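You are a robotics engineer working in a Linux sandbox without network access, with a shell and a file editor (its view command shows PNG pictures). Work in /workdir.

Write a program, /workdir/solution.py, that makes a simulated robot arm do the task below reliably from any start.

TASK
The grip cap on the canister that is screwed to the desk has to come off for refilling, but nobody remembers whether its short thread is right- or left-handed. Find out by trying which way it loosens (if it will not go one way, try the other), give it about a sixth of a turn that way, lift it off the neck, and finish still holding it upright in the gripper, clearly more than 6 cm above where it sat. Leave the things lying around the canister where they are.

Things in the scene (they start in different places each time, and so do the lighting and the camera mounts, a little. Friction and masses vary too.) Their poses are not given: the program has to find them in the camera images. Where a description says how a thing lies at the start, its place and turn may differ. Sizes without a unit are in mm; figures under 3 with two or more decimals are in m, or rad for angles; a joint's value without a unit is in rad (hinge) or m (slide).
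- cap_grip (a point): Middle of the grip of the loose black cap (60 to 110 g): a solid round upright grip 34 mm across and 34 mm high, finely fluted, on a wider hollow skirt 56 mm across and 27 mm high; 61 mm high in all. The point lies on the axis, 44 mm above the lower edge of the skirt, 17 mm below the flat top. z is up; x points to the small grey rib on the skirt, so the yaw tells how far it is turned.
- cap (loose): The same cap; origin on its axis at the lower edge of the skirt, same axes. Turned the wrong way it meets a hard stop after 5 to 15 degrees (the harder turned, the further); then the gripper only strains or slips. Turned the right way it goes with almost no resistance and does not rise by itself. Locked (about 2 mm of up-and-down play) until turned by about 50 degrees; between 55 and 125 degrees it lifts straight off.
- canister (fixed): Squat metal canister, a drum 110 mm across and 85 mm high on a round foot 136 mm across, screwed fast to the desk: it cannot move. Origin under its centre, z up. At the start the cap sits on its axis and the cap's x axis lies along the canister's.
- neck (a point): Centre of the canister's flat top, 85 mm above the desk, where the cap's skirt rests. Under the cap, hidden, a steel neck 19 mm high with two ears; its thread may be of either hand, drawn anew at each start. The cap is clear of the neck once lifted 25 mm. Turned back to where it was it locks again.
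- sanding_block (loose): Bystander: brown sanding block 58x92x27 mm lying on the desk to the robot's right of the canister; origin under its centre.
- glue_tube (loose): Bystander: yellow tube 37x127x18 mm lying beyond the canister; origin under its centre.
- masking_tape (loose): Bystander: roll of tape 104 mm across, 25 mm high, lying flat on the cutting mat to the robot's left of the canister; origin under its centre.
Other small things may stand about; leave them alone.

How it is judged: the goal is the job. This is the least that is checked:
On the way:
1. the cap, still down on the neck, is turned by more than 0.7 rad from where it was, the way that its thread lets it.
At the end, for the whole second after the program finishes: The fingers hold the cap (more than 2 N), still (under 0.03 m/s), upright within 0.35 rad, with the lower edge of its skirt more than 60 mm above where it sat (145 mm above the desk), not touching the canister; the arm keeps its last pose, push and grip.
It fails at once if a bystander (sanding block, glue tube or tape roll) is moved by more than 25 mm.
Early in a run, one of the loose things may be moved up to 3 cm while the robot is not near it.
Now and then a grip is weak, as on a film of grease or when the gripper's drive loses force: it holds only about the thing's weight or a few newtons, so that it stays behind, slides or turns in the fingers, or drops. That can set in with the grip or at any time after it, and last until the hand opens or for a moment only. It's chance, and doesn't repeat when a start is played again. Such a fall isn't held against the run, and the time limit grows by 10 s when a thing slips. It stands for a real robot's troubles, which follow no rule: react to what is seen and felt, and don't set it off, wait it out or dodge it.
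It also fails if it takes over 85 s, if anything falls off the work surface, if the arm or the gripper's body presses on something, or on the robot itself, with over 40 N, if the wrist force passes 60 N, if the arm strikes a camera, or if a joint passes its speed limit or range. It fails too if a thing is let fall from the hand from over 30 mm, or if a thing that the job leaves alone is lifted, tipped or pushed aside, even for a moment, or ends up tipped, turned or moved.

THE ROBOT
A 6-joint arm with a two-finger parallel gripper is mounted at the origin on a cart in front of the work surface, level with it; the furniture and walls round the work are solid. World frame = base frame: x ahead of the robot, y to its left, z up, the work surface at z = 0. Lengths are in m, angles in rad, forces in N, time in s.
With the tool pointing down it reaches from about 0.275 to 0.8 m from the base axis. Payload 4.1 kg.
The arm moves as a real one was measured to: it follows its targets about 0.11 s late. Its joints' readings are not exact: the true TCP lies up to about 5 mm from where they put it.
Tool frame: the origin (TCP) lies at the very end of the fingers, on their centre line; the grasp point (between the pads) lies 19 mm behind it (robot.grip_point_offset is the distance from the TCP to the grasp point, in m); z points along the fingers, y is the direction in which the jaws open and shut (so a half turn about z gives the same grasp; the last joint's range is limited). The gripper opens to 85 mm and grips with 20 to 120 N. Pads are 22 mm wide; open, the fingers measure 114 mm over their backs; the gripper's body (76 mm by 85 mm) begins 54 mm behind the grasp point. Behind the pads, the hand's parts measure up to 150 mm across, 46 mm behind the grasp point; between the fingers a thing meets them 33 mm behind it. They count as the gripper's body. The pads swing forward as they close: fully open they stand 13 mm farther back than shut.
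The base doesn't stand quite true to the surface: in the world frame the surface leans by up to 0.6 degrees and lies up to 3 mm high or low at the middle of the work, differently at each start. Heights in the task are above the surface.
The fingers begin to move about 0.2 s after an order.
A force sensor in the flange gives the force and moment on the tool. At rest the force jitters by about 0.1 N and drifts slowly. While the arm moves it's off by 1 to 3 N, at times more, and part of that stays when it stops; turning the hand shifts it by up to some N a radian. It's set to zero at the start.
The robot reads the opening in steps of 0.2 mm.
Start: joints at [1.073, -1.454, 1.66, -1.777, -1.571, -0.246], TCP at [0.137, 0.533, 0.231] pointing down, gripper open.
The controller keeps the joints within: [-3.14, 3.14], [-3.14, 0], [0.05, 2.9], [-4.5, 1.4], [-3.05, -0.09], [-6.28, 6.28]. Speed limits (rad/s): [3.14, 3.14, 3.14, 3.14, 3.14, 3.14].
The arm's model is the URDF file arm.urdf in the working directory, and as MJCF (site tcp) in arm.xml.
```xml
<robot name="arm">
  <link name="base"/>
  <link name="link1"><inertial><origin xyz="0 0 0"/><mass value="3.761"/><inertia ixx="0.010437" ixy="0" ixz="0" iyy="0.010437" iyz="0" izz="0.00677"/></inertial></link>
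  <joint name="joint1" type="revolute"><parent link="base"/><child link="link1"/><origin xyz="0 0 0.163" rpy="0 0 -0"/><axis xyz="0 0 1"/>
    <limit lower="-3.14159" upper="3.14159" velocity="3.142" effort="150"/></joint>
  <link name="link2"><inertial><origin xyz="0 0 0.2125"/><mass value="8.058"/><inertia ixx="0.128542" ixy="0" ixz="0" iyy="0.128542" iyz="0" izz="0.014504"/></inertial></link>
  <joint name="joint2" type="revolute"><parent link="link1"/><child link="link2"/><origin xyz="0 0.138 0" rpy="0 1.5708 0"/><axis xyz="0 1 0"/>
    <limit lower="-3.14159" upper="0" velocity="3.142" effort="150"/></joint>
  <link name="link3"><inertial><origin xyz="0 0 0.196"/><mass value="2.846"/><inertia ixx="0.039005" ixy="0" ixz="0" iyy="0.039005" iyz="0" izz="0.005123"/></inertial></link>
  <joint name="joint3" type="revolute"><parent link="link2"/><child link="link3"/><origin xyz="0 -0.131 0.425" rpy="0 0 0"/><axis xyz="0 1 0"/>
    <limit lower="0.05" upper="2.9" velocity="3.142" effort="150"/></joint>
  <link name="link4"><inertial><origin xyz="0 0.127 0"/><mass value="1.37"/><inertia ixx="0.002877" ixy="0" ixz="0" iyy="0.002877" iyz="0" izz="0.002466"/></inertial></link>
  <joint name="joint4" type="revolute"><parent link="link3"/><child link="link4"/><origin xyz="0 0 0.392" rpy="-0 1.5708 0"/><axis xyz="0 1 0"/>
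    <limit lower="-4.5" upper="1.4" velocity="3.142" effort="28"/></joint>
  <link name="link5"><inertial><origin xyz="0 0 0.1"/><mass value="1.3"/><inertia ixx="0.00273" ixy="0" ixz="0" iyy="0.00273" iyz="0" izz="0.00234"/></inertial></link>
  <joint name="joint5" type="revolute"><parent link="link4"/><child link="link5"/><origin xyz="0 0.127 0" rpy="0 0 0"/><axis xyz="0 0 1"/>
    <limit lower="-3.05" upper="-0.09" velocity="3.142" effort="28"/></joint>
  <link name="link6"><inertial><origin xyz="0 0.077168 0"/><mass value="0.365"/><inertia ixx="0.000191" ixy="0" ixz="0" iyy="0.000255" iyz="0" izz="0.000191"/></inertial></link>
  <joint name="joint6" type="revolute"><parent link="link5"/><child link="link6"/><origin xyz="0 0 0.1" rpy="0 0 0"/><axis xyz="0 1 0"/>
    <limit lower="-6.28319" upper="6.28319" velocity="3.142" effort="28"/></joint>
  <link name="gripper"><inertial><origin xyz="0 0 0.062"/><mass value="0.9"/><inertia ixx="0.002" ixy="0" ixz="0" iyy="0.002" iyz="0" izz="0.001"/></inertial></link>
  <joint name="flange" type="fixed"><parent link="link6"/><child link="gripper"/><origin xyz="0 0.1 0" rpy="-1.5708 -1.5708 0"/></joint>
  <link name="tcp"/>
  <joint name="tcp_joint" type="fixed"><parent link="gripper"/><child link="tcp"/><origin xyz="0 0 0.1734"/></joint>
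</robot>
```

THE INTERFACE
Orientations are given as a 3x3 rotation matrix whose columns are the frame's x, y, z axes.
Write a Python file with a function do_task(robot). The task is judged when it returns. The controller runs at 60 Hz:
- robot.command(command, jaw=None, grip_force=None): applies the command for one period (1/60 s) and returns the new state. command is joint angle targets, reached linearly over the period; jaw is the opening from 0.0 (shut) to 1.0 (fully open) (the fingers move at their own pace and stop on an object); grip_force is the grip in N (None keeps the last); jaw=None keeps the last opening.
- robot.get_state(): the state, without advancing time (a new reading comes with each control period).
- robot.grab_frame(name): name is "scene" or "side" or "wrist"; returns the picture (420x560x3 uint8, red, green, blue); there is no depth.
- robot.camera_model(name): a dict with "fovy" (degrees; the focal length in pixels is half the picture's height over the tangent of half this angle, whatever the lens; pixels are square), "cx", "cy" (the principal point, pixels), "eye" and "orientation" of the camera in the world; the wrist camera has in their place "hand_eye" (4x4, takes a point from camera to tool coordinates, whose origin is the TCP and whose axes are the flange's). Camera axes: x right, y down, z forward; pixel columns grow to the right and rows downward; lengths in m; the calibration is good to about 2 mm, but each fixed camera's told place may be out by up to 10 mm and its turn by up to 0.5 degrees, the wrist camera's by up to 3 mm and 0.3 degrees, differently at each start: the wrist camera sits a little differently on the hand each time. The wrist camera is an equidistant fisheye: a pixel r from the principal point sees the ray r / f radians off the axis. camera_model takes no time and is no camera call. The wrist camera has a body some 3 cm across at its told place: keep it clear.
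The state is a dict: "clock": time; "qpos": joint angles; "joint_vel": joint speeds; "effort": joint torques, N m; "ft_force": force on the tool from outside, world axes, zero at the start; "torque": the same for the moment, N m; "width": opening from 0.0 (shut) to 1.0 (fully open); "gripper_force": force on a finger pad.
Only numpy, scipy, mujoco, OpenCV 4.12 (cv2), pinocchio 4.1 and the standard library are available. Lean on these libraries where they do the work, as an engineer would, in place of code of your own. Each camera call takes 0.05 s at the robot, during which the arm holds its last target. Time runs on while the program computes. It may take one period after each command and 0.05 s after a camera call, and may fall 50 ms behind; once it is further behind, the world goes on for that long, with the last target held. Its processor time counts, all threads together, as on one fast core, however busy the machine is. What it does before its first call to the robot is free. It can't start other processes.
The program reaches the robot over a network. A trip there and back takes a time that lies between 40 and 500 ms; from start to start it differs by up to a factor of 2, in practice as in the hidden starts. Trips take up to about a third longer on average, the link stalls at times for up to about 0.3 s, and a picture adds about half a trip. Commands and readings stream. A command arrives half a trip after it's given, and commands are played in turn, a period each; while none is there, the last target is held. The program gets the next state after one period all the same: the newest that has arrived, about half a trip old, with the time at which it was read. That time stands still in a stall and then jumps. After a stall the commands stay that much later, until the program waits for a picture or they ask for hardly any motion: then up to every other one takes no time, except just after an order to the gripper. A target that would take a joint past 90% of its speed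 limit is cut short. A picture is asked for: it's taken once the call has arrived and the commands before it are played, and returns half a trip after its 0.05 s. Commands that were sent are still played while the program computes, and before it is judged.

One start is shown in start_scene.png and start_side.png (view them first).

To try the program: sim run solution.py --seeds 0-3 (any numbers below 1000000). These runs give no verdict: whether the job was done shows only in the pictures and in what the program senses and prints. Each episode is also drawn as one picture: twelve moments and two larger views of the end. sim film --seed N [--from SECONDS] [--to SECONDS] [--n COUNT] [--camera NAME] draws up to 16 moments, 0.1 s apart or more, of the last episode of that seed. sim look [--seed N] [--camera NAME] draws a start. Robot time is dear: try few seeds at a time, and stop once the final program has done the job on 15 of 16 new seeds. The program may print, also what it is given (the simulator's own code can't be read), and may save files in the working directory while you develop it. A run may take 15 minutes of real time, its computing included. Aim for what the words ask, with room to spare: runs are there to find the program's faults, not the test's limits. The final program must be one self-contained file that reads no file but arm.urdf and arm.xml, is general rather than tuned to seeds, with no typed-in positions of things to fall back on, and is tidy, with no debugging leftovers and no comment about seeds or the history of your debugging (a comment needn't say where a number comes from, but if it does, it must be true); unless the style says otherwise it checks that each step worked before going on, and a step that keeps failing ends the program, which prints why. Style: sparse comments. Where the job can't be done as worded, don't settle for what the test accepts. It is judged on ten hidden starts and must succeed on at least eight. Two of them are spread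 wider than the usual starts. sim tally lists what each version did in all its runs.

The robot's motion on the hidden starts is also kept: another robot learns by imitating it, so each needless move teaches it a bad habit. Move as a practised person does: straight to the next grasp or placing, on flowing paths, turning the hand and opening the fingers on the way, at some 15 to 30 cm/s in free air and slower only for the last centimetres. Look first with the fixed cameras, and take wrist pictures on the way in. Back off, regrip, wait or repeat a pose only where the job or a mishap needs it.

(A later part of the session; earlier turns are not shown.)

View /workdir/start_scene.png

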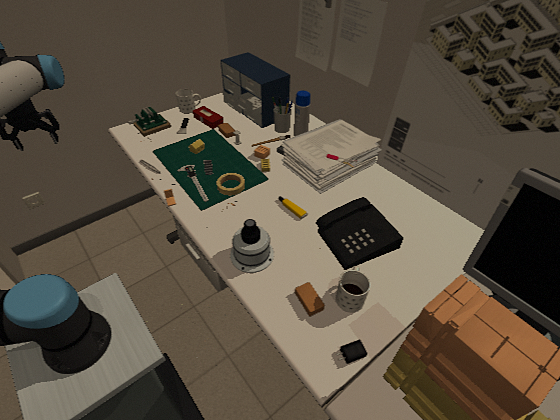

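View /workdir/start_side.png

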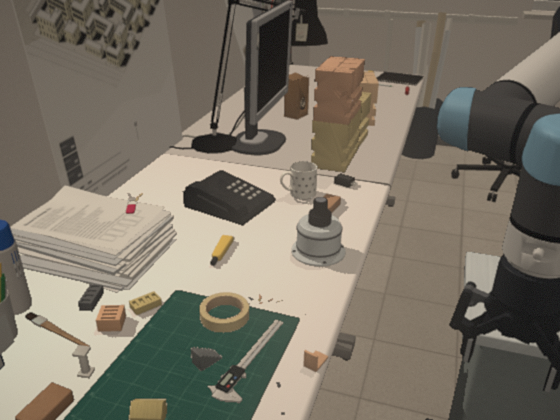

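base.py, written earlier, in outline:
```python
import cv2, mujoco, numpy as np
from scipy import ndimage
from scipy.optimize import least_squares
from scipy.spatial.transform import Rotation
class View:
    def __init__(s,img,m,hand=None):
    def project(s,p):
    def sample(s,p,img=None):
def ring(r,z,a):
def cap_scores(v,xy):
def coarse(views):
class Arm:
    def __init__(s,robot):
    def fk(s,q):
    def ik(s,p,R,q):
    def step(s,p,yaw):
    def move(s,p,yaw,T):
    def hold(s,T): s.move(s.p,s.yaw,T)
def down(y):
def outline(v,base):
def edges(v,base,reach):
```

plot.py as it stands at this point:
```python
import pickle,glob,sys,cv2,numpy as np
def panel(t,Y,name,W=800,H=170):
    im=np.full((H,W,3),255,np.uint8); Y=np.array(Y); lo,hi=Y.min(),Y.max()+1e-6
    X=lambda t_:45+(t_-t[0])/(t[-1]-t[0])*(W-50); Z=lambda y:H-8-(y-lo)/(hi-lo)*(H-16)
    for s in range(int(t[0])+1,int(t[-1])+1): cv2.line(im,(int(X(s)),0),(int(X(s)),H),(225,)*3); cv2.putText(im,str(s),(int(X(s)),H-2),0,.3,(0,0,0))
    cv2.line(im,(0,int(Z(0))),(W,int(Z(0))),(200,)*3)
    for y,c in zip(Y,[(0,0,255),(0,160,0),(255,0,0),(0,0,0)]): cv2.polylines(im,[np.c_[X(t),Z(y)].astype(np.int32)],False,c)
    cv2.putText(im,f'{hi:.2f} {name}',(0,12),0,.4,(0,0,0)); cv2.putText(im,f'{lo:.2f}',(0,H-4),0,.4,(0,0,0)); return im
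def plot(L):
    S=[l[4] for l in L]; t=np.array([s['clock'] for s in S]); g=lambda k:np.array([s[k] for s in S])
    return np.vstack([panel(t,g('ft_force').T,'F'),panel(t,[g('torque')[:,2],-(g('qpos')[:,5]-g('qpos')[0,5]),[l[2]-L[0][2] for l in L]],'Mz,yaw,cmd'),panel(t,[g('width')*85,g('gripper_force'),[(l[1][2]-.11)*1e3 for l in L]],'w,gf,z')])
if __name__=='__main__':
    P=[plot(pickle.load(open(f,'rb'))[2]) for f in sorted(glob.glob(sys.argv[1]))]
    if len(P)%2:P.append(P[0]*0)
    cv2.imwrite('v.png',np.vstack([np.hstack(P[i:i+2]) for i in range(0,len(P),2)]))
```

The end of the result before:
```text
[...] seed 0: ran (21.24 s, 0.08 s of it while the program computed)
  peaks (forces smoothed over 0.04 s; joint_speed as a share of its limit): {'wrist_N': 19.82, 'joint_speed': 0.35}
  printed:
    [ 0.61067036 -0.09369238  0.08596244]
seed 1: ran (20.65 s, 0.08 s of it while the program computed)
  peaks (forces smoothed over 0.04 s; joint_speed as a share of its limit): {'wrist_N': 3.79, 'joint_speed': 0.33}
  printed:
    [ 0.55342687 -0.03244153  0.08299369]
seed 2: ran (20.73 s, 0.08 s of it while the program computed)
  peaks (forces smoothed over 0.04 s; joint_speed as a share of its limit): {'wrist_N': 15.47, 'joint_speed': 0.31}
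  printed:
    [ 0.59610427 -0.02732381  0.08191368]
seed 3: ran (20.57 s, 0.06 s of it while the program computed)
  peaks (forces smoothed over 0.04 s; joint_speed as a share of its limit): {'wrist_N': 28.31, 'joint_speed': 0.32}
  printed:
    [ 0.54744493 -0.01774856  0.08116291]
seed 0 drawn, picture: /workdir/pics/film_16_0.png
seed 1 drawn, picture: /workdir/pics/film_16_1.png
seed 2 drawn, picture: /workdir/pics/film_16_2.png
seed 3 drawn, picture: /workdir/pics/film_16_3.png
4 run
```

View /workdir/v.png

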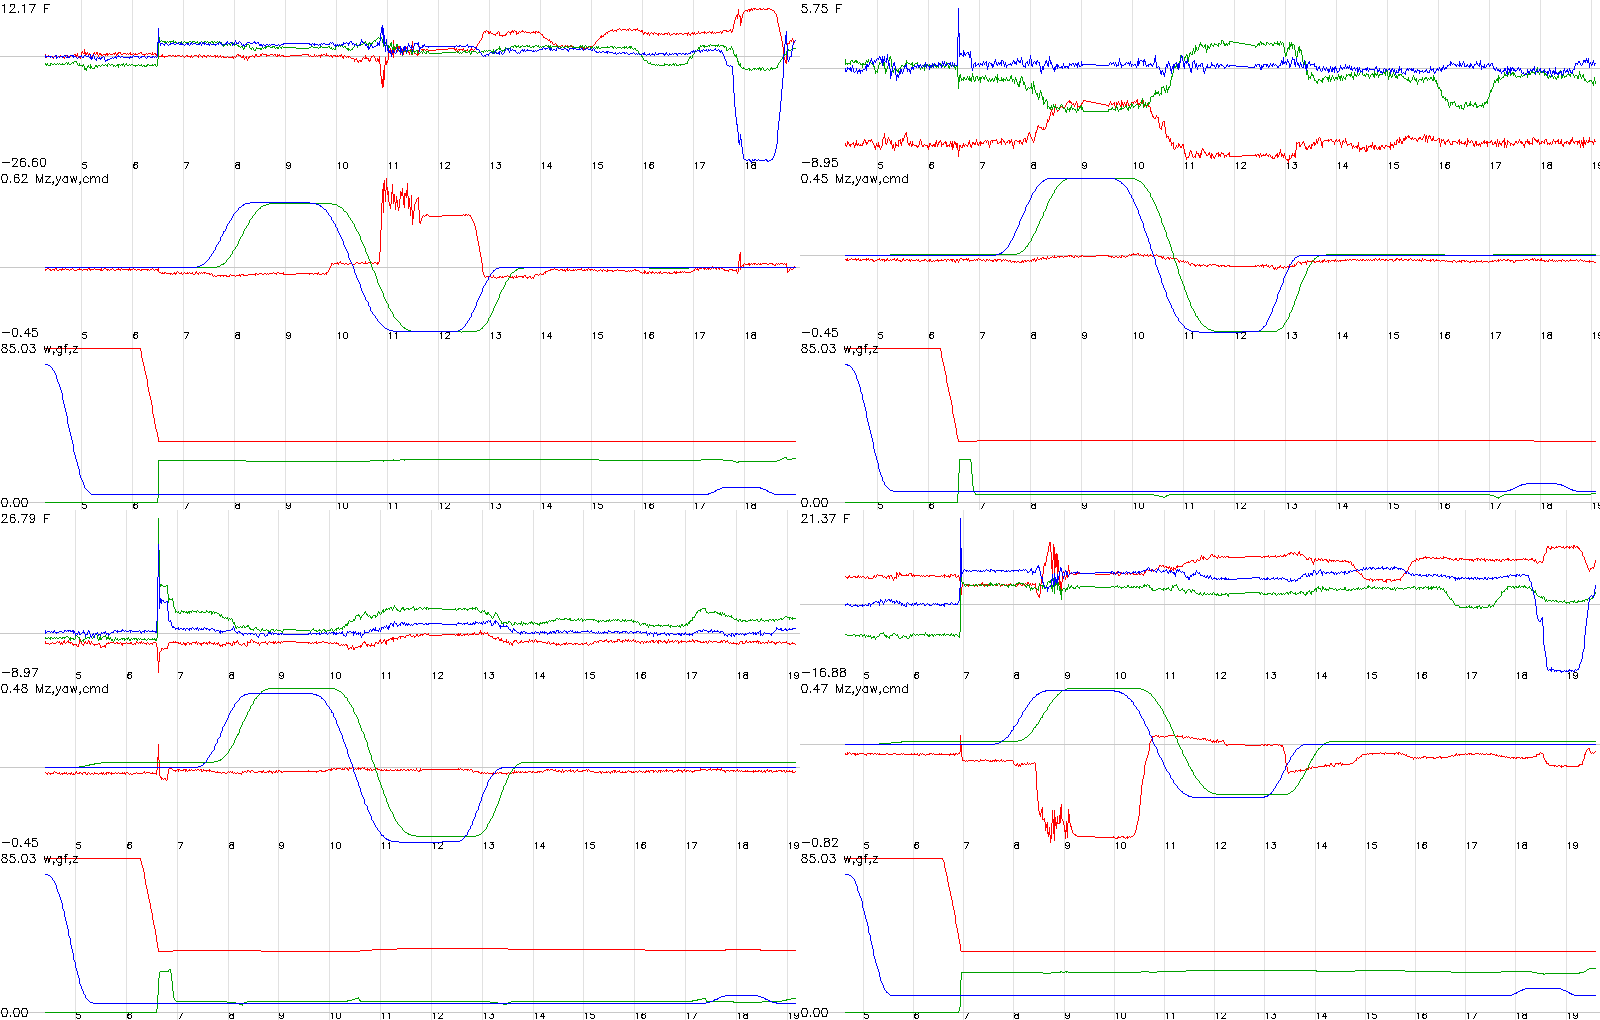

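```bash
cd /workdir; cat > t3.py <<'E'
from base import *
import pickle,glob
np.set_printoptions(precision=2,suppress=True,linewidth=150)
def pads(v,x0=.011,z0=-.013):
    m=[];n=[]
    for s in(-1,1):
        for y in np.linspace(.046,.053,8): m.append((x0,s*y,z0)); n.append((1,0,0))
        for x in np.linspace(-.007,.007,8): m.append((x,s*.0425,z0)); n.append((0,-s,0))
    m,n=np.array(m),np.array(n,float); b=np.zeros(3); L=ndimage.gaussian_filter(np.log(v.grey+60),.8)
    for reach in(.005,.002):
        s=np.linspace(-reach,reach,41); g=np.gradient(v.sample(b+m[:,None]+s[:,None]*n[:,None],L),s,axis=1); k=g.argmax(1)
        uv=v.project(b+m+s[k,None]*n); nn=v.project(b+m+(s[k,None]+.001)*n)-uv; nn/=np.linalg.norm(nn,axis=1)[:,None]
        f=lambda x:((v.project(x+m)-uv)*nn).sum(1)
        b=least_squares(f,b,loss='cauchy',f_scale=.7,x_scale=1e-3).x
    return b*1e3,np.median(f(b).reshape(4,8),1),np.mean(abs(f(b))<1)
B=[]
for f in sorted(glob.glob('data/g_*')):
    d=pickle.load(open(f,'rb')); r=pads(View(*d['wrist'],np.eye(4))); print(*r); B.append(r[0])
print(np.mean(B,0),np.std(B,0))
for f in sorted(glob.glob('data/w_*')):
    for o in pickle.load(open(f,'rb'))[1]: print(f,*pads(View(o[0],o[1],np.eye(4))))
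for f in sorted(glob.glob('data/c_*')):
    d=pickle.load(open(f,'rb')); o=d[1]; S=[l[4] for l in d[2]]; print(f,*pads(View(o[0],o[1],np.eye(4))),S[170]['ft_force']-S[80]['ft_force'],S[170]['gripper_force'],S[170]['width']*85)
E
python3 t3.py
```

```text
[-2.06 -1.44 -1.23] [ 0.03  0.08  0.21 -0.02] 0.8125
[-0.97  0.71 -1.37] [ 0.81 -0.07  0.39 -0.02] 0.78125
[-3.98  1.02 -0.4 ] [-1.05  0.02  1.53  0.02] 0.625
[-2.72  1.55 -1.03] [-0.19 -0.04  2.13  0.  ] 0.6875
[-0.51  0.73  1.79] [ 0.19 -0.01 -0.15 -0.07] 0.875
[1.09 1.3  0.74] [-0.36 -0.06  0.19  0.01] 0.78125
[-0.89  1.57 -2.5 ] [-0.02  0.03  0.15  0.09] 0.84375
[-0.95 -0.08 -1.28] [ 0.26  0.03 -0.55 -0.15] 0.75
[-1.37  0.67 -0.66] [1.43 0.94 1.26]
data/w_0.548_-0.020.pkl [-0.97  0.77 -1.38] [-0.01  0.08  0.   -0.11] 0.875
data/w_0.548_-0.020.pkl [-0.83  0.7  -1.48] [-0.03 -0.07  0.12 -0.12] 0.8125
data/w_0.548_-0.020.pkl [-0.88  0.76 -1.49] [ 0.15 -0.01  0.11 -0.  ] 0.78125
data/w_0.558_-0.032.pkl [-2.08 -1.32 -0.99] [ 0.4   0.11 -0.38 -0.12] 0.78125
data/w_0.558_-0.032.pkl [-2.17 -1.4  -1.07] [ 0.06  0.02 -0.18 -0.1 ] 0.84375
data/w_0.558_-0.032.pkl [-2.07 -1.38 -1.12] [ 0.81  0.02 -0.1  -0.04] 0.78125
data/w_0.600_-0.007.pkl [-3.03  1.07 -0.21] [ 0.02 -0.05 -0.37 -0.08] 0.71875
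data/w_0.600_-0.007.pkl [-6.79 -0.28  7.18] [ 0.12 -0.01  0.12  1.69] 0.78125
data/w_0.600_-0.007.pkl [-3.    0.98 -0.21] [ 0.13 -0.    0.73  0.08] 0.78125
data/w_0.615_-0.080.pkl [-2.6   1.68 -1.2 ] [0.35 0.06 0.04 0.03] 0.78125
data/w_0.615_-0.080.pkl [-1.13  1.58 -2.21] [-2.09 -0.05 -0.13 -0.08] 0.8125
data/w_0.615_-0.080.pkl [-2.65  1.64 -0.96] [-0.09  0.05  0.12  0.09] 0.71875
data/c_0.548_-0.020.pkl [-0.93  0.66 -1.61] [-0.29 -0.1   1.37 -0.05] 0.71875 [-0.79  6.04  3.32] 22.707108557224274 33.25152224824356
data/c_0.558_-0.032.pkl [-2.12 -1.34 -1.13] [ 0.09  0.09 -0.11 -0.  ] 0.8125 [-0.17 -1.06  0.56] 4.017845392227173 33.771077283372364
data/c_0.600_-0.007.pkl [-3.08  0.98 -0.22] [-0.04  0.    0.8   0.07] 0.78125 [-0.13  6.05  0.88] 5.674722902476788 34.117447306791576
data/c_0.615_-0.080.pkl [ 2.91  1.48 -1.17] [ 0.7  -0.03 -1.01 -0.11] 0.59375 [-2.04 12.76  8.15] 21.9076868891716 33.25152224824356
```

```bash
cd /workdir; cat > t3.py <<'E'
from base import *
import pickle,glob,time
np.set_printoptions(precision=2,suppress=True,linewidth=150)
def pads(v,x0=.0095,z0=-.0135):
    m=[];n=[]
    for s in(-1,1):
        for y in np.linspace(.044,.052,6): m.append((x0,s*y,z0)); n.append((1,0,0))
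        for x in np.linspace(-.007,.007,6): m.append((x,s*.0425,z0)); n.append((0,-s,0))
    m,n=np.array(m),np.array(n,float); L=np.log(v.grey+30); b=np.zeros(3)
    for step,w in((.001,.0008),(.00025,.0005)):
        o=np.arange(-4,5)*step; G=b+np.stack(np.meshgrid(o,o,o),-1).reshape(-1,3)
        sc=(v.sample(G[:,None]+m+w*n,L)-v.sample(G[:,None]+m-w*n,L))
        k=sc.mean(1).argmax(); b=G[k]
    return b*1e3,sc[k].reshape(4,6).mean(1)
B=[]
for f in sorted(glob.glob('data/g_*')):
    d=pickle.load(open(f,'rb')); t=time.time();r=pads(View(*d['wrist'],np.eye(4))); print(*r,time.time()-t); B.append(r[0])
print(np.mean(B,0),np.std(B,0))
for f in sorted(glob.glob('data/w_*')):
    for o in pickle.load(open(f,'rb'))[1]: print(f,*pads(View(o[0],o[1],np.eye(4))))
for f in sorted(glob.glob('data/c_*')):
    d=pickle.load(open(f,'rb')); o=d[1]; S=[l[4] for l in d[2]]; print(f,*pads(View(o[0],o[1],np.eye(4))))
E
python3 t3.py
```

```text
[-0.75 -1.5  -0.5 ] [0.56 1.52 0.68 1.08] 0.006115436553955078
[ 0.5   0.75 -1.  ] [0.62 1.54 0.99 1.55] 0.005167961120605469
[-1.5  1.   0. ] [0.35 1.7  0.42 1.66] 0.0055544376373291016
[-0.75  1.5  -1.  ] [0.58 1.35 0.66 1.6 ] 0.005175352096557617
[1.25 0.75 2.5 ] [0.59 1.17 0.78 1.31] 0.0054967403411865234
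[2.75 1.5  1.5 ] [0.76 1.49 1.15 1.74] 0.005293369293212891
[ 0.5  1.5 -2. ] [0.6  1.44 0.93 1.66] 0.005623340606689453
[ 0.75 -0.25 -0.75] [0.75 1.59 0.93 1.7 ] 0.005192756652832031
[ 0.34  0.66 -0.16] [1.26 0.98 1.37]
data/w_0.548_-0.020.pkl [ 0.5   0.75 -1.  ] [0.96 0.83 1.17 1.86]
data/w_0.548_-0.020.pkl [ 0.5   0.75 -1.  ] [0.86 1.57 1.15 1.85]
data/w_0.548_-0.020.pkl [ 0.5   0.75 -1.  ] [0.32 1.46 1.15 1.85]
data/w_0.558_-0.032.pkl [-0.75 -1.25  0.  ] [1.07 0.89 0.66 1.1 ]
data/w_0.558_-0.032.pkl [-0.5 -1.5 -0.5] [0.71 1.54 0.65 1.07]
data/w_0.558_-0.032.pkl [-0.5 -1.5 -0.5] [0.5  1.79 0.66 1.07]
data/w_0.600_-0.007.pkl [-1.5  1.   0. ] [0.85 1.82 0.51 1.42]
data/w_0.600_-0.007.pkl [-1.5  1.   0. ] [0.84 1.78 0.72 1.04]
data/w_0.600_-0.007.pkl [-1.5  1.   0. ] [0.86 1.8  0.62 1.76]
data/w_0.615_-0.080.pkl [-1.   1.5 -1. ] [0.82 1.75 1.09 1.36]
data/w_0.615_-0.080.pkl [-1.   1.5 -1. ] [0.81 1.76 1.07 1.57]
data/w_0.615_-0.080.pkl [-1.   1.5 -1. ] [0.82 1.81 1.1  1.77]
data/c_0.548_-0.020.pkl [ 0.5   0.75 -1.  ] [0.86 1.81 0.58 1.14]
data/c_0.558_-0.032.pkl [-0.5  -1.25 -0.25] [0.55 1.19 0.65 1.09]
data/c_0.600_-0.007.pkl [-1.5  1.   0. ] [0.93 1.78 0.99 1.79]
data/c_0.615_-0.080.pkl [-1.   1.5 -1. ] [0.84 1.74 0.53 0.71]
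```

```bash
cd /workdir; cat > solution.py <<'E'
"""Find which way the canister's cap loosens, turn it and lift it off."""
import cv2
import mujoco
import numpy as np
from scipy import ndimage
from scipy.optimize import least_squares
from scipy.spatial.transform import Rotation

cv2.setNumThreads(1)

DT = 1 / 60
UP = np.array([0.0, 0.0, 1.0])

NECK_Z = 0.085
SKIRT_R, SKIRT_H = 0.028, 0.027
GRIP_R, CAP_H = 0.017, 0.061
DISC_R = 0.013                   # grey disc on the cap's top
JAW_MAX = 0.085
PAD_X, PAD_Z = 0.0098, -0.0135   # corner of an open pad, tool frame

GRASP_H = SKIRT_H + 0.005        # fingertips above the skirt's lower edge
LIFT = 0.085
JAW_READY = 0.050
GRIP_FORCE = 20.0                # light, so that the pads slip before the wrist is overloaded
FIRM_FORCE = 12.0
TURN = np.radians(66)
STOP_ANGLE = np.radians(15)
STOP_TORQUE = 0.2
TUG = 0.0045
SNAG_FORCE = 9.0
MAX_TRIES = 10


class Failure(Exception):
    pass


def ring(radius, height, angles):
    a = np.asarray(angles, float)
    return np.stack([radius * np.cos(a), radius * np.sin(a), np.full(a.shape, height)], -1)


def grid(*axes):
    return np.stack(np.meshgrid(*axes, indexing="ij"), -1).reshape(-1, len(axes))


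def pointing_down(yaw):
    c, s = np.cos(yaw), np.sin(yaw)
    return np.array([[c, s, 0], [s, -c, 0], [0, 0, -1.0]])


class View:
    """A picture in log brightness, with the camera that took it."""

    def __init__(self, picture, model, tool=None):
        self.log = np.log(cv2.cvtColor(picture, cv2.COLOR_RGB2GRAY).astype(np.float32) + 15)
        self.focal = picture.shape[0] / 2 / np.tan(np.radians(model["fovy"]) / 2)
        self.centre = np.array([model["cx"], model["cy"]])
        self.fisheye = tool is not None
        if self.fisheye:
            pose = tool @ model["hand_eye"]
            self.rot, self.eye = pose[:3, :3], pose[:3, 3]
        else:
            self.rot, self.eye = np.array(model["orientation"]), np.array(model["eye"])

    def project(self, points):
        c = (points - self.eye) @ self.rot
        if self.fisheye:
            r = np.hypot(c[..., 0], c[..., 1]) + 1e-12
            scale = np.arctan2(r, c[..., 2]) / r
        else:
            scale = 1 / np.maximum(c[..., 2], 1e-3)
        return self.centre + self.focal * c[..., :2] * scale[..., None]

    def sample(self, points):
        return cv2.remap(self.log, self.project(points).astype(np.float32), None,
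                         cv2.INTER_LINEAR, borderMode=cv2.BORDER_REPLICATE)

    def contrast(self, places, points, steps):
        """Mean rise in brightness across the given edges, for each place."""
        at = places[:, None] + points
        return (self.sample(at + steps) - self.sample(at - steps)).mean(1)


def cap_likeness(view, places):
    """How much each place looks like a black cap standing on the pale drum."""
    dark = np.vstack([ring(SKIRT_R, h, [-0.9, 0, 0.9]) for h in (0.008, 0.022)]
                     + [ring(GRIP_R, h, [-0.7, 0.7]) for h in (0.036, 0.050)])
    x, y, z = np.vstack([dark, ring(0.040, 0, np.linspace(-1.7, 1.7, 9))]).T
    toward = view.eye - places
    bearing = np.arctan2(toward[:, 1:2], toward[:, :1])
    c, s = np.cos(bearing), np.sin(bearing)
    seen = view.sample(places[:, None] + np.stack([c * x - s * y, s * x + c * y, 0 * c + z], -1))
    cap, drum = seen[:, :len(dark)], seen[:, len(dark):]
    return drum.mean(1) - cap.mean(1) - cap.std(1) - drum.std(1)


def find_canister(robot):
    """Rough place of the neck, on which both fixed cameras agree."""
    xs, ys = np.arange(0.28, 0.82, 0.005), np.arange(-0.55, 0.55, 0.005)
    places = grid(xs, ys, [NECK_Z])
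    for _ in range(3):
        views = [View(robot.grab_frame(n), robot.camera_model(n)) for n in ("scene", "side")]
        scores = [cap_likeness(v, places) for v in views]
        agreed = np.min([ndimage.maximum_filter(s.reshape(len(xs), -1), 7) for s in scores], 0)
        if agreed.max() > 0.45:
            near = np.abs(places - places[agreed.argmax()]).max(1) < 0.021
            return np.mean([places[near][s[near].argmax()] for s in scores], 0)
    raise Failure("the fixed cameras do not show the cap on the canister")


def mount_error(view):
    """Where the open pads appear, less where they are; the view is in the tool frame."""
    points, normals = [], []
    for side in (-1, 1):
        points += [(PAD_X, side * y, PAD_Z) for y in np.linspace(0.044, 0.052, 6)]
        points += [(x, side * JAW_MAX / 2, PAD_Z) for x in np.linspace(-0.007, 0.007, 6)]
        normals += [(1, 0, 0)] * 6 + [(0, -side, 0)] * 6
    best = np.zeros(3)
    for pitch, width in ((0.001, 0.0008), (0.00025, 0.0005)):
        shifts = best + grid(*[np.arange(-4, 5) * pitch] * 3)
        scores = view.contrast(shifts, np.array(points), width * np.array(normals))
        best = shifts[scores.argmax()]
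    return best if scores.max() > 0.4 else np.zeros(3)


def cap_edges(view, base):
    """Points on the cap's outline and top disc, and the directions from dark to light there."""
    angles = np.linspace(0, 2 * np.pi, 60, endpoint=False)
    outward = ring(1, 0, angles)
    parts = ((SKIRT_R, 0, SKIRT_H - 0.002), (GRIP_R + 0.0003, SKIRT_H, CAP_H - 0.002))
    points, normals = [ring(DISC_R, CAP_H, angles)], [-outward]
    for radius, height in ((SKIRT_R, 0), parts[0][::2], parts[1][::2]):
        rim = ring(radius, height, angles)
        eye = view.eye - base
        rays = rim + 0.0008 * outward - eye
        clear = np.ones(len(angles), bool)
        for r, low, high in parts:
            along = (np.linspace(low, high, 8) - eye[2]) / rays[:, 2:]
            clear &= np.linalg.norm(eye[:2] + rays[:, None, :2] * along[..., None], axis=2).min(1) > r
        points.append(rim[clear])
        normals.append(outward[clear])
    return np.vstack(points), np.vstack(normals)


def fit_cap(view, guess):
    """The cap's origin from a wrist picture, and the share of its edges that fit."""
    span = np.arange(-0.035, 0.035, 0.0015)
    places = guess + grid(span, span, [0])
    base = places[cap_likeness(view, places).argmax()]
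    for reach in (0.008, 0.004, 0.002):
        points, normals = cap_edges(view, base)
        offsets = np.arange(-reach, reach, 0.0001)
        profiles = view.sample(base + points[:, None] + offsets[:, None] * normals[:, None])
        steepest = ndimage.gaussian_filter1d(profiles, 5, axis=1, order=1, mode="nearest").argmax(1)
        found = base + points + offsets[steepest, None] * normals
        pixels = view.project(found)
        across = view.project(found + 0.001 * normals) - pixels
        across /= np.linalg.norm(across, axis=1, keepdims=True)
        fit = least_squares(lambda b: ((view.project(b + points) - pixels) * across).sum(1),
                            base, loss="cauchy", f_scale=0.7, x_scale=1e-3)
        base = fit.x
    return base, np.mean(np.abs(fit.fun) < 1)


def slide_in_hand(view, tcp):
    """How far the held cap hangs below where it was gripped; None if it is not seen."""
    angles = np.linspace(0, 2 * np.pi, 36, endpoint=False)
    span = np.arange(-0.003, 0.0031, 0.00075)
    shifts = grid(span, span, np.arange(-0.028, 0.006, 0.00075))
    scores = view.contrast(tcp - GRASP_H * UP + shifts, ring(DISC_R, CAP_H, angles),
                           ring(-0.0008, 0, angles))
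    return -shifts[scores.argmax(), 2] if scores.max() > 0.15 else None


class Arm:
    """Streams poses of the downward-pointing hand and keeps the newest readings."""

    def __init__(self, robot):
        self.robot = robot
        self.model = mujoco.MjModel.from_xml_path("arm.xml")
        self.data = mujoco.MjData(self.model)
        self.state = robot.get_state()
        self.q = np.array(self.state["qpos"])
        pose = self.forward(self.q)
        self.pos, self.yaw = pose[:3, 3], np.arctan2(pose[1, 0], pose[0, 0])
        self.opening = JAW_MAX
        self.wrench = np.zeros(6)
        self.tare = np.zeros(6)
        self.mount = None

    def forward(self, q):
        self.data.qpos[:] = q
        mujoco.mj_kinematics(self.model, self.data)
        pose = np.eye(4)
        pose[:3, :3] = self.data.site("tcp").xmat.reshape(3, 3)
        pose[:3, 3] = self.data.site("tcp").xpos
        return pose

    def inverse(self, pos, rot):
        q, jac = self.q.copy(), np.zeros((6, 6))
        for _ in range(20):
            pose = self.forward(q)
            error = np.r_[pos - pose[:3, 3], Rotation.from_matrix(rot @ pose[:3, :3].T).as_rotvec()]
            if np.abs(error).max() < 1e-6:
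                return q
            mujoco.mj_comPos(self.model, self.data)
            mujoco.mj_jacSite(self.model, self.data, jac[:3], jac[3:], self.model.site("tcp").id)
            q += np.linalg.solve(jac, error)
        raise Failure("the cap is out of reach")

    @property
    def pose(self):
        return self.forward(self.state["qpos"])

    @property
    def yaw_lag(self):
        return self.state["qpos"][5] - self.q[5]

    @property
    def width(self):
        return self.state["width"] * JAW_MAX

    @property
    def load(self):
        return self.wrench - self.tare

    def on_cap(self):
        return abs(self.width - 2 * GRIP_R) < 0.004

    def firm(self):
        return self.on_cap() and self.state["gripper_force"] > FIRM_FORCE

    def arrived(self):
        return np.linalg.norm(self.pose[:3, 3] - self.pos) < 0.0004 and abs(self.yaw_lag) < 0.01

    def step(self, pos, yaw):
        self.q = self.inverse(pos, pointing_down(yaw))
        self.pos, self.yaw = pos, yaw
        self.state = self.robot.command(self.q, self.opening / JAW_MAX, GRIP_FORCE)
        self.wrench += 0.4 * (np.r_[self.state["ft_force"], self.state["torque"]] - self.wrench)
        if self.width > 2 * GRIP_R + 0.008:
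            self.tare = self.wrench.copy()

    def wait(self, done, timeout=2.0):
        for _ in range(int(timeout / DT)):
            if done():
                return True
            self.step(self.pos, self.yaw)
        return False

    def move(self, pos, yaw=None, speed=0.29, ramp=0.45, stop=lambda: False):
        """Straight move with smooth ends; False if `stop` cut it short."""
        start, yaw0 = self.pos, self.yaw
        yaw = yaw0 if yaw is None else yaw
        cruise = max(np.linalg.norm(pos - start) / speed, abs(yaw - yaw0) / 1.2, DT)
        pace = np.convolve(np.ones(round(cruise / DT)), np.hanning(round(ramp / DT) + 2)[1:-1])
        for u in np.cumsum(pace) / pace.sum():
            if stop():
                return False
            self.step(start + u * (pos - start), yaw0 + u * (yaw - yaw0))
        return True

    def look(self):
        picture, model = self.robot.grab_frame("wrist"), self.robot.camera_model("wrist")
        self.state = self.robot.get_state()
        if self.mount is None:
            self.mount = mount_error(View(picture, model, np.eye(4)))
        tool = self.pose
        tool[:3, 3] -= tool[:3, :3] @ self.mount
        return View(picture, model, tool)


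class CapJob:
    """Each step does its part, checks it and returns the step to follow."""

    def __init__(self, robot):
        self.arm = Arm(robot)
        self.cap = find_canister(robot)
        self.way = 1           # anticlockwise first, as for a right-hand thread
        self.to_turn = TURN
        self.free_turn = 0.0

    def note(self, text):
        print(f"{self.arm.state['clock']:5.1f} s  {text}")

    def approach(self):
        arm = self.arm
        swing = np.arctan2(self.cap[1], self.cap[0]) - np.arctan2(arm.pos[1], arm.pos[0])
        arm.move(self.cap + (GRASP_H + LIFT - 0.01) * UP, arm.yaw + swing, ramp=0.6)
        return self.reach

    def reach(self):
        arm = self.arm
        cap, quality = fit_cap(arm.look(), self.cap)
        if quality < 0.6:
            self.note(f"the cap is not clear in the wrist picture (fit {quality:.2f})")
            return self.reach
        self.note(f"cap at {np.round(cap, 4)} (fit {quality:.2f})")
        self.cap = cap
        arm.opening = JAW_READY
        above, before = arm.pos, arm.wrench[:3].copy()
        if not arm.move(cap + GRASP_H * UP, speed=0.18, ramp=0.55,
                        stop=lambda: np.linalg.norm(arm.wrench[:3] - before) > 15):
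            self.note("touched something on the way down")
            return self.withdraw
        return self.grip

    def grip(self):
        arm = self.arm
        arm.opening = 0.0
        arm.wait(lambda: arm.width < 2 * GRIP_R + 0.004)
        if arm.wait(arm.firm, 0.4):
            return self.turn if self.to_turn > 0.03 else self.tug
        return self.regrip if arm.on_cap() else self.withdraw

    def regrip(self):
        arm = self.arm
        self.note("weak grip: gripping again")
        self.release(JAW_READY)
        return self.grip

    def release(self, opening):
        arm = self.arm
        arm.opening = opening
        if not arm.wait(lambda: arm.width > JAW_READY - 0.006):
            raise Failure("the fingers do not open")

    def withdraw(self):
        arm = self.arm
        self.release(JAW_MAX)
        arm.move(np.r_[self.cap[:2], NECK_Z + GRASP_H + LIFT])
        return self.reach

    def turn(self):
        """Turn gently until past where the stop could be, then briskly."""
        arm, way = self.arm, self.way
        start, rate, accel = arm.yaw, 0.0, 4.0
        for _ in range(int(8 / DT)):
            sent = way * (arm.yaw - start)
            felt = max(sent - way * arm.yaw_lag, 0.0)
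            blocked = -way * arm.load[5] > STOP_TORQUE
            if blocked or not arm.firm():
                break
            if sent >= self.to_turn - 1e-4:
                self.to_turn = 0.0
                return self.tug
            limit = 1.1 if self.free_turn + felt > STOP_ANGLE else 0.45
            rate = min(rate + accel * DT, limit, np.sqrt(2 * accel * (self.to_turn - sent)))
            arm.step(arm.pos, start + way * min(sent + rate * DT, self.to_turn))
        else:
            raise Failure("the wrist does not turn")
        for slower in np.arange(rate, 0, -2 * accel * DT)[1:]:
            arm.step(arm.pos, arm.yaw + way * slower * DT)
        if blocked:
            self.note("it will not go this way: turning the other way")
            self.way, self.to_turn, self.free_turn = -way, TURN + STOP_ANGLE, np.inf
            return self.turn
        self.to_turn -= felt
        return self.regrip

    def snagged(self):
        return self.arm.load[2] < -SNAG_FORCE

    def tug(self):
        """Rise just past the play of a locked cap, and feel whether it comes."""
        arm = self.arm
        seat = arm.pos
        arm.move(seat + TUG * UP, ramp=0.25)
        arm.wait(lambda: self.snagged() or not arm.firm() or arm.arrived())
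        if arm.firm() and not self.snagged():
            return self.lift
        if self.snagged():
            self.note("still locked: turning further")
            self.to_turn, self.free_turn = TURN - 0.06, 0.0
        arm.move(seat, ramp=0.25)
        return self.turn if arm.firm() else self.regrip

    def lift(self):
        arm = self.arm
        seat = self.cap + GRASP_H * UP
        if not arm.move(seat + LIFT * UP, speed=0.17, ramp=0.6, stop=self.snagged):
            self.note("the cap caught on the neck")
            self.to_turn = 0.2
            return self.put_back
        return self.check

    def check(self):
        arm = self.arm
        view = arm.look()
        slide = slide_in_hand(view, arm.pos) if arm.on_cap() else None
        if slide is None:
            self.note("the cap is not in the fingers")
            return self.withdraw
        if arm.firm() and slide < 0.003:
            self.note(f"holding the cap {1000 * (arm.pos[2] - GRASP_H - slide - NECK_Z):.0f} mm up; "
                      f"the thread is {'right' if self.way > 0 else 'left'}-handed")
            return None
        self.note(f"insecure hold (slid {1000 * slide:.0f} mm)")
        return self.put_back

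    def put_back(self):
        arm = self.arm
        arm.move(self.cap + GRASP_H * UP, speed=0.05, stop=lambda: arm.load[2] > SNAG_FORCE)
        return self.withdraw


def do_task(robot):
    try:
        job = CapJob(robot)
        step, tries = job.approach, {}
        while step:
            name = step.__name__
            tries[name] = tries.get(name, 0) + 1
            if tries[name] > MAX_TRIES:
                raise Failure(f"the step '{name}' keeps failing")
            step = step()
    except Failure as why:
        print("Giving up:", why)
E
cat > hook.py <<'E'

_do=do_task
class Spy:
    def __init__(s,r): s.r=r; s.log=[]; s.pics=[]; s.last=None
    def __getattr__(s,n): return getattr(s.r,n)
    def command(s,q,j=None,f=None):
        st=s.r.command(q,j,f); s.log.append((q,ARM[0].pos,ARM[0].yaw,j,st)); return st
    def grab_frame(s,n):
        p=s.r.grab_frame(n); s.pics.append((n,p,s.r.camera_model(n),s.r.get_state())); return p
ARM=[]; _ai=Arm.__init__
def _init(self,r): ARM[:]=[self]; _ai(self,r)
Arm.__init__=_init
#INJECT
def do_task(robot):
    import pickle
    s=Spy(robot); tag=f"{robot.camera_model('scene')['eye'][0]:.5f}"; print('tag',tag)
    try: _do(s)
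    finally: pickle.dump((ARM[0].mount,s.pics,s.log),open(f'data/{PRE}_{tag}.pkl','wb'))
E
cat > dev.sh <<'E'
# dev.sh prefix seeds [inject]
(cat solution.py; echo "PRE='$1'"; cat hook.py; [ -n "$3" ] && cat $3) > dev.py; sim run dev.py --seeds $2
E
bash dev.sh a 0-5; python3 plot.py 'data/a_*'; ls data/a_*
```

View /workdir/v.png

```text
seed 0: ran (12.79 s, 0.07 s of it while the program computed)
  peaks (forces smoothed over 0.04 s; joint_speed as a share of its limit): {'wrist_N': 9.01, 'joint_speed': 0.35}
  printed:
    tag 0.15316
      4.9 s  cap at [ 0.6123 -0.0924  0.085 ] (fit 0.94)
      7.4 s  it will not go this way: turning the other way
     11.3 s  holding the cap 86 mm up; the thread is left-handed
seed 1: ran (11.87 s, 0.07 s of it while the program computed)
  peaks (forces smoothed over 0.04 s; joint_speed as a share of its limit): {'wrist_N': 9.35, 'joint_speed': 0.35}
  printed:
    tag 0.17787
      4.4 s  cap at [ 0.5545 -0.0342  0.0825] (fit 0.98)
      6.8 s  it will not go this way: turning the other way
     10.4 s  holding the cap 83 mm up; the thread is left-handed
seed 2: ran (11.99 s, 0.07 s of it while the program computed)
  peaks (forces smoothed over 0.04 s; joint_speed as a share of its limit): {'wrist_N': 11.39, 'joint_speed': 0.35}
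  printed:
    tag 0.14559
      4.4 s  cap at [ 0.5983 -0.0267  0.0821] (fit 0.99)
      6.8 s  it will not go this way: turning the other way
     10.6 s  holding the cap 81 mm up; the thread is left-handed
seed 3: ran (11.23 s, 0.08 s of it while the program computed)
  peaks (forces smoothed over 0.04 s; joint_speed as a share of its limit): {'wrist_N': 4.59, 'joint_speed': 0.35}
  printed:
    tag 0.14955
      4.3 s  cap at [ 0.5474 -0.0173  0.0799] (fit 0.96)
      9.8 s  holding the cap 80 mm up; the thread is right-handed
seed 4: ran (12.29 s, 0.06 s of it while the program computed)
  peaks (forces smoothed over 0.04 s; joint_speed as a share of its limit): {'wrist_N': 9.89, 'joint_speed': 0.35}
  printed:
    tag 0.16908
      4.6 s  cap at [0.6157 0.0129 0.0851] (fit 0.98)
      7.1 s  it will not go this way: turning the other way
     10.8 s  holding the cap 86 mm up; the thread is left-handed
seed 5: ran (11.47 s, 0.05 s of it while the program computed)
  peaks (forces smoothed over 0.04 s; joint_speed as a share of its limit): {'wrist_N': 14.32, 'joint_speed': 0.35}
  printed:
    tag 0.16198
      4.2 s  cap at [ 0.5755 -0.0405  0.0813] (fit 0.97)
      6.5 s  it will not go this way: turning the other way
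     10.1 s  holding the cap 82 mm up; the thread is left-handed
seed 0 drawn, picture: /workdir/pics/film_22_0.png
seed 1 drawn, picture: /workdir/pics/film_22_1.png
seed 2 drawn, picture: /workdir/pics/film_22_2.png
seed 3 drawn, picture: /workdir/pics/film_22_3.png
seed 4 drawn, picture: /workdir/pics/film_22_4.png
seed 5 drawn, picture: /workdir/pics/film_22_5.png
6 run
data/a_0.14559.pkl
data/a_0.14955.pkl
data/a_0.15316.pkl
data/a_0.16198.pkl
data/a_0.16908.pkl
data/a_0.17787.pkl
```

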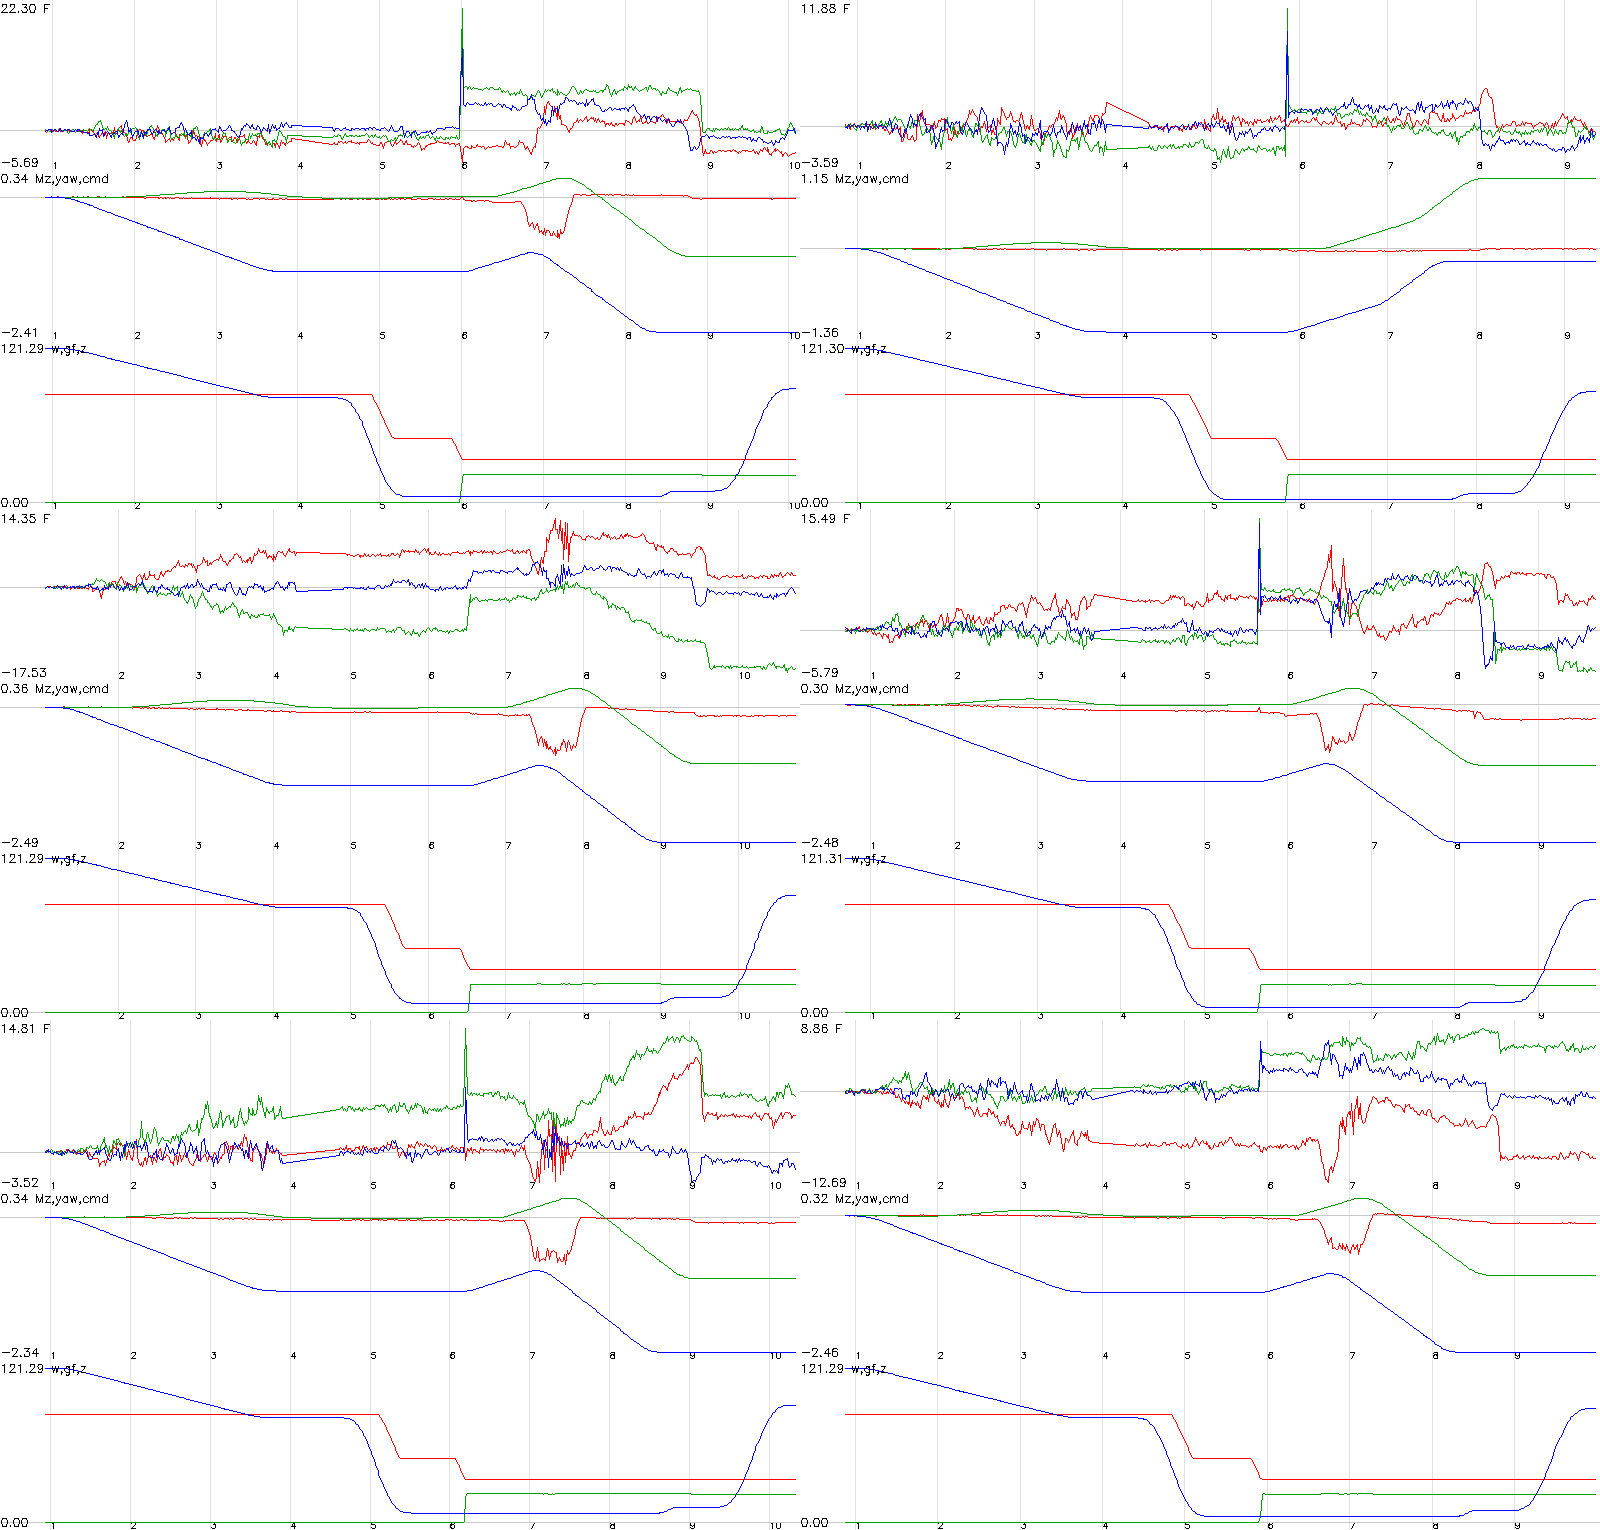

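```bash
cd /workdir; cat > inj1.py <<'E'
_c=Spy.command; DONE=[]
def _cmd(s,q,j=None,f=None):
    h=[.03,.055,.078][int(s.r.camera_model('scene')['eye'][0]*1e5)%3]
    a=ARM[0]
    if j==0 and not DONE and a.on_cap() and a.pos[2]>.117+h-.03: DONE.append(len(s.log)); print('drop',h)
    if DONE and len(s.log)<DONE[0]+40 and j==0: j=.036/.085
    return _c(s,q,j,f)
Spy.command=_cmd
MAX_TRIES=3
E
bash dev.sh b 0-3 inj1.py
```

View /workdir/pics/film_22_0.png

```text
seed 0: stopped at 12.54 s: the force at the wrist passed 60 N (12.54 s, 0.07 s of it while the program computed)
  peaks (forces smoothed over 0.04 s; joint_speed as a share of its limit): {'wrist_N': 62.27, 'joint_speed': 0.35}
  printed:
    tag 0.15316
      4.9 s  cap at [ 0.6122 -0.0924  0.0849] (fit 0.94)
    drop 0.055
     10.7 s  insecure hold (slid -3 mm)
seed 1: ran (13.96 s, 0.07 s of it while the program computed)
  peaks (forces smoothed over 0.04 s; joint_speed as a share of its limit): {'wrist_N': 9.35, 'joint_speed': 0.35}
  printed:
    tag 0.17787
      4.4 s  cap at [ 0.5545 -0.0342  0.0825] (fit 0.98)
      6.8 s  it will not go this way: turning the other way
    drop 0.03
      9.2 s  weak grip: gripping again
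     12.5 s  holding the cap 85 mm up; the thread is left-handed
seed 2: stopped at 12.28 s: the force at the wrist passed 60 N (12.28 s, 0.07 s of it while the program computed)
  peaks (forces smoothed over 0.04 s; joint_speed as a share of its limit): {'wrist_N': 64.2, 'joint_speed': 0.35}
  printed:
    tag 0.14559
      4.4 s  cap at [ 0.5983 -0.0267  0.0821] (fit 0.99)
      6.8 s  it will not go this way: turning the other way
    drop 0.078
     10.6 s  insecure hold (slid 21 mm)
seed 3: ran (16.67 s, 0.07 s of it while the program computed)
  peaks (forces smoothed over 0.04 s; joint_speed as a share of its limit): {'wrist_N': 4.42, 'joint_speed': 0.35}
  printed:
    tag 0.14955
      4.3 s  cap at [ 0.5474 -0.0173  0.0799] (fit 0.95)
    drop 0.03
      9.8 s  the cap is not in the fingers
     11.5 s  cap at [ 0.5473 -0.0173  0.0796] (fit 0.99)
     15.2 s  holding the cap 79 mm up; the thread is right-handed
seed 0 drawn, picture: /workdir/pics/film_26_0.png
seed 1 drawn, picture: /workdir/pics/film_26_1.png
seed 2 drawn, picture: /workdir/pics/film_26_2.png
seed 3 drawn, picture: /workdir/pics/film_26_3.png
4 run
```

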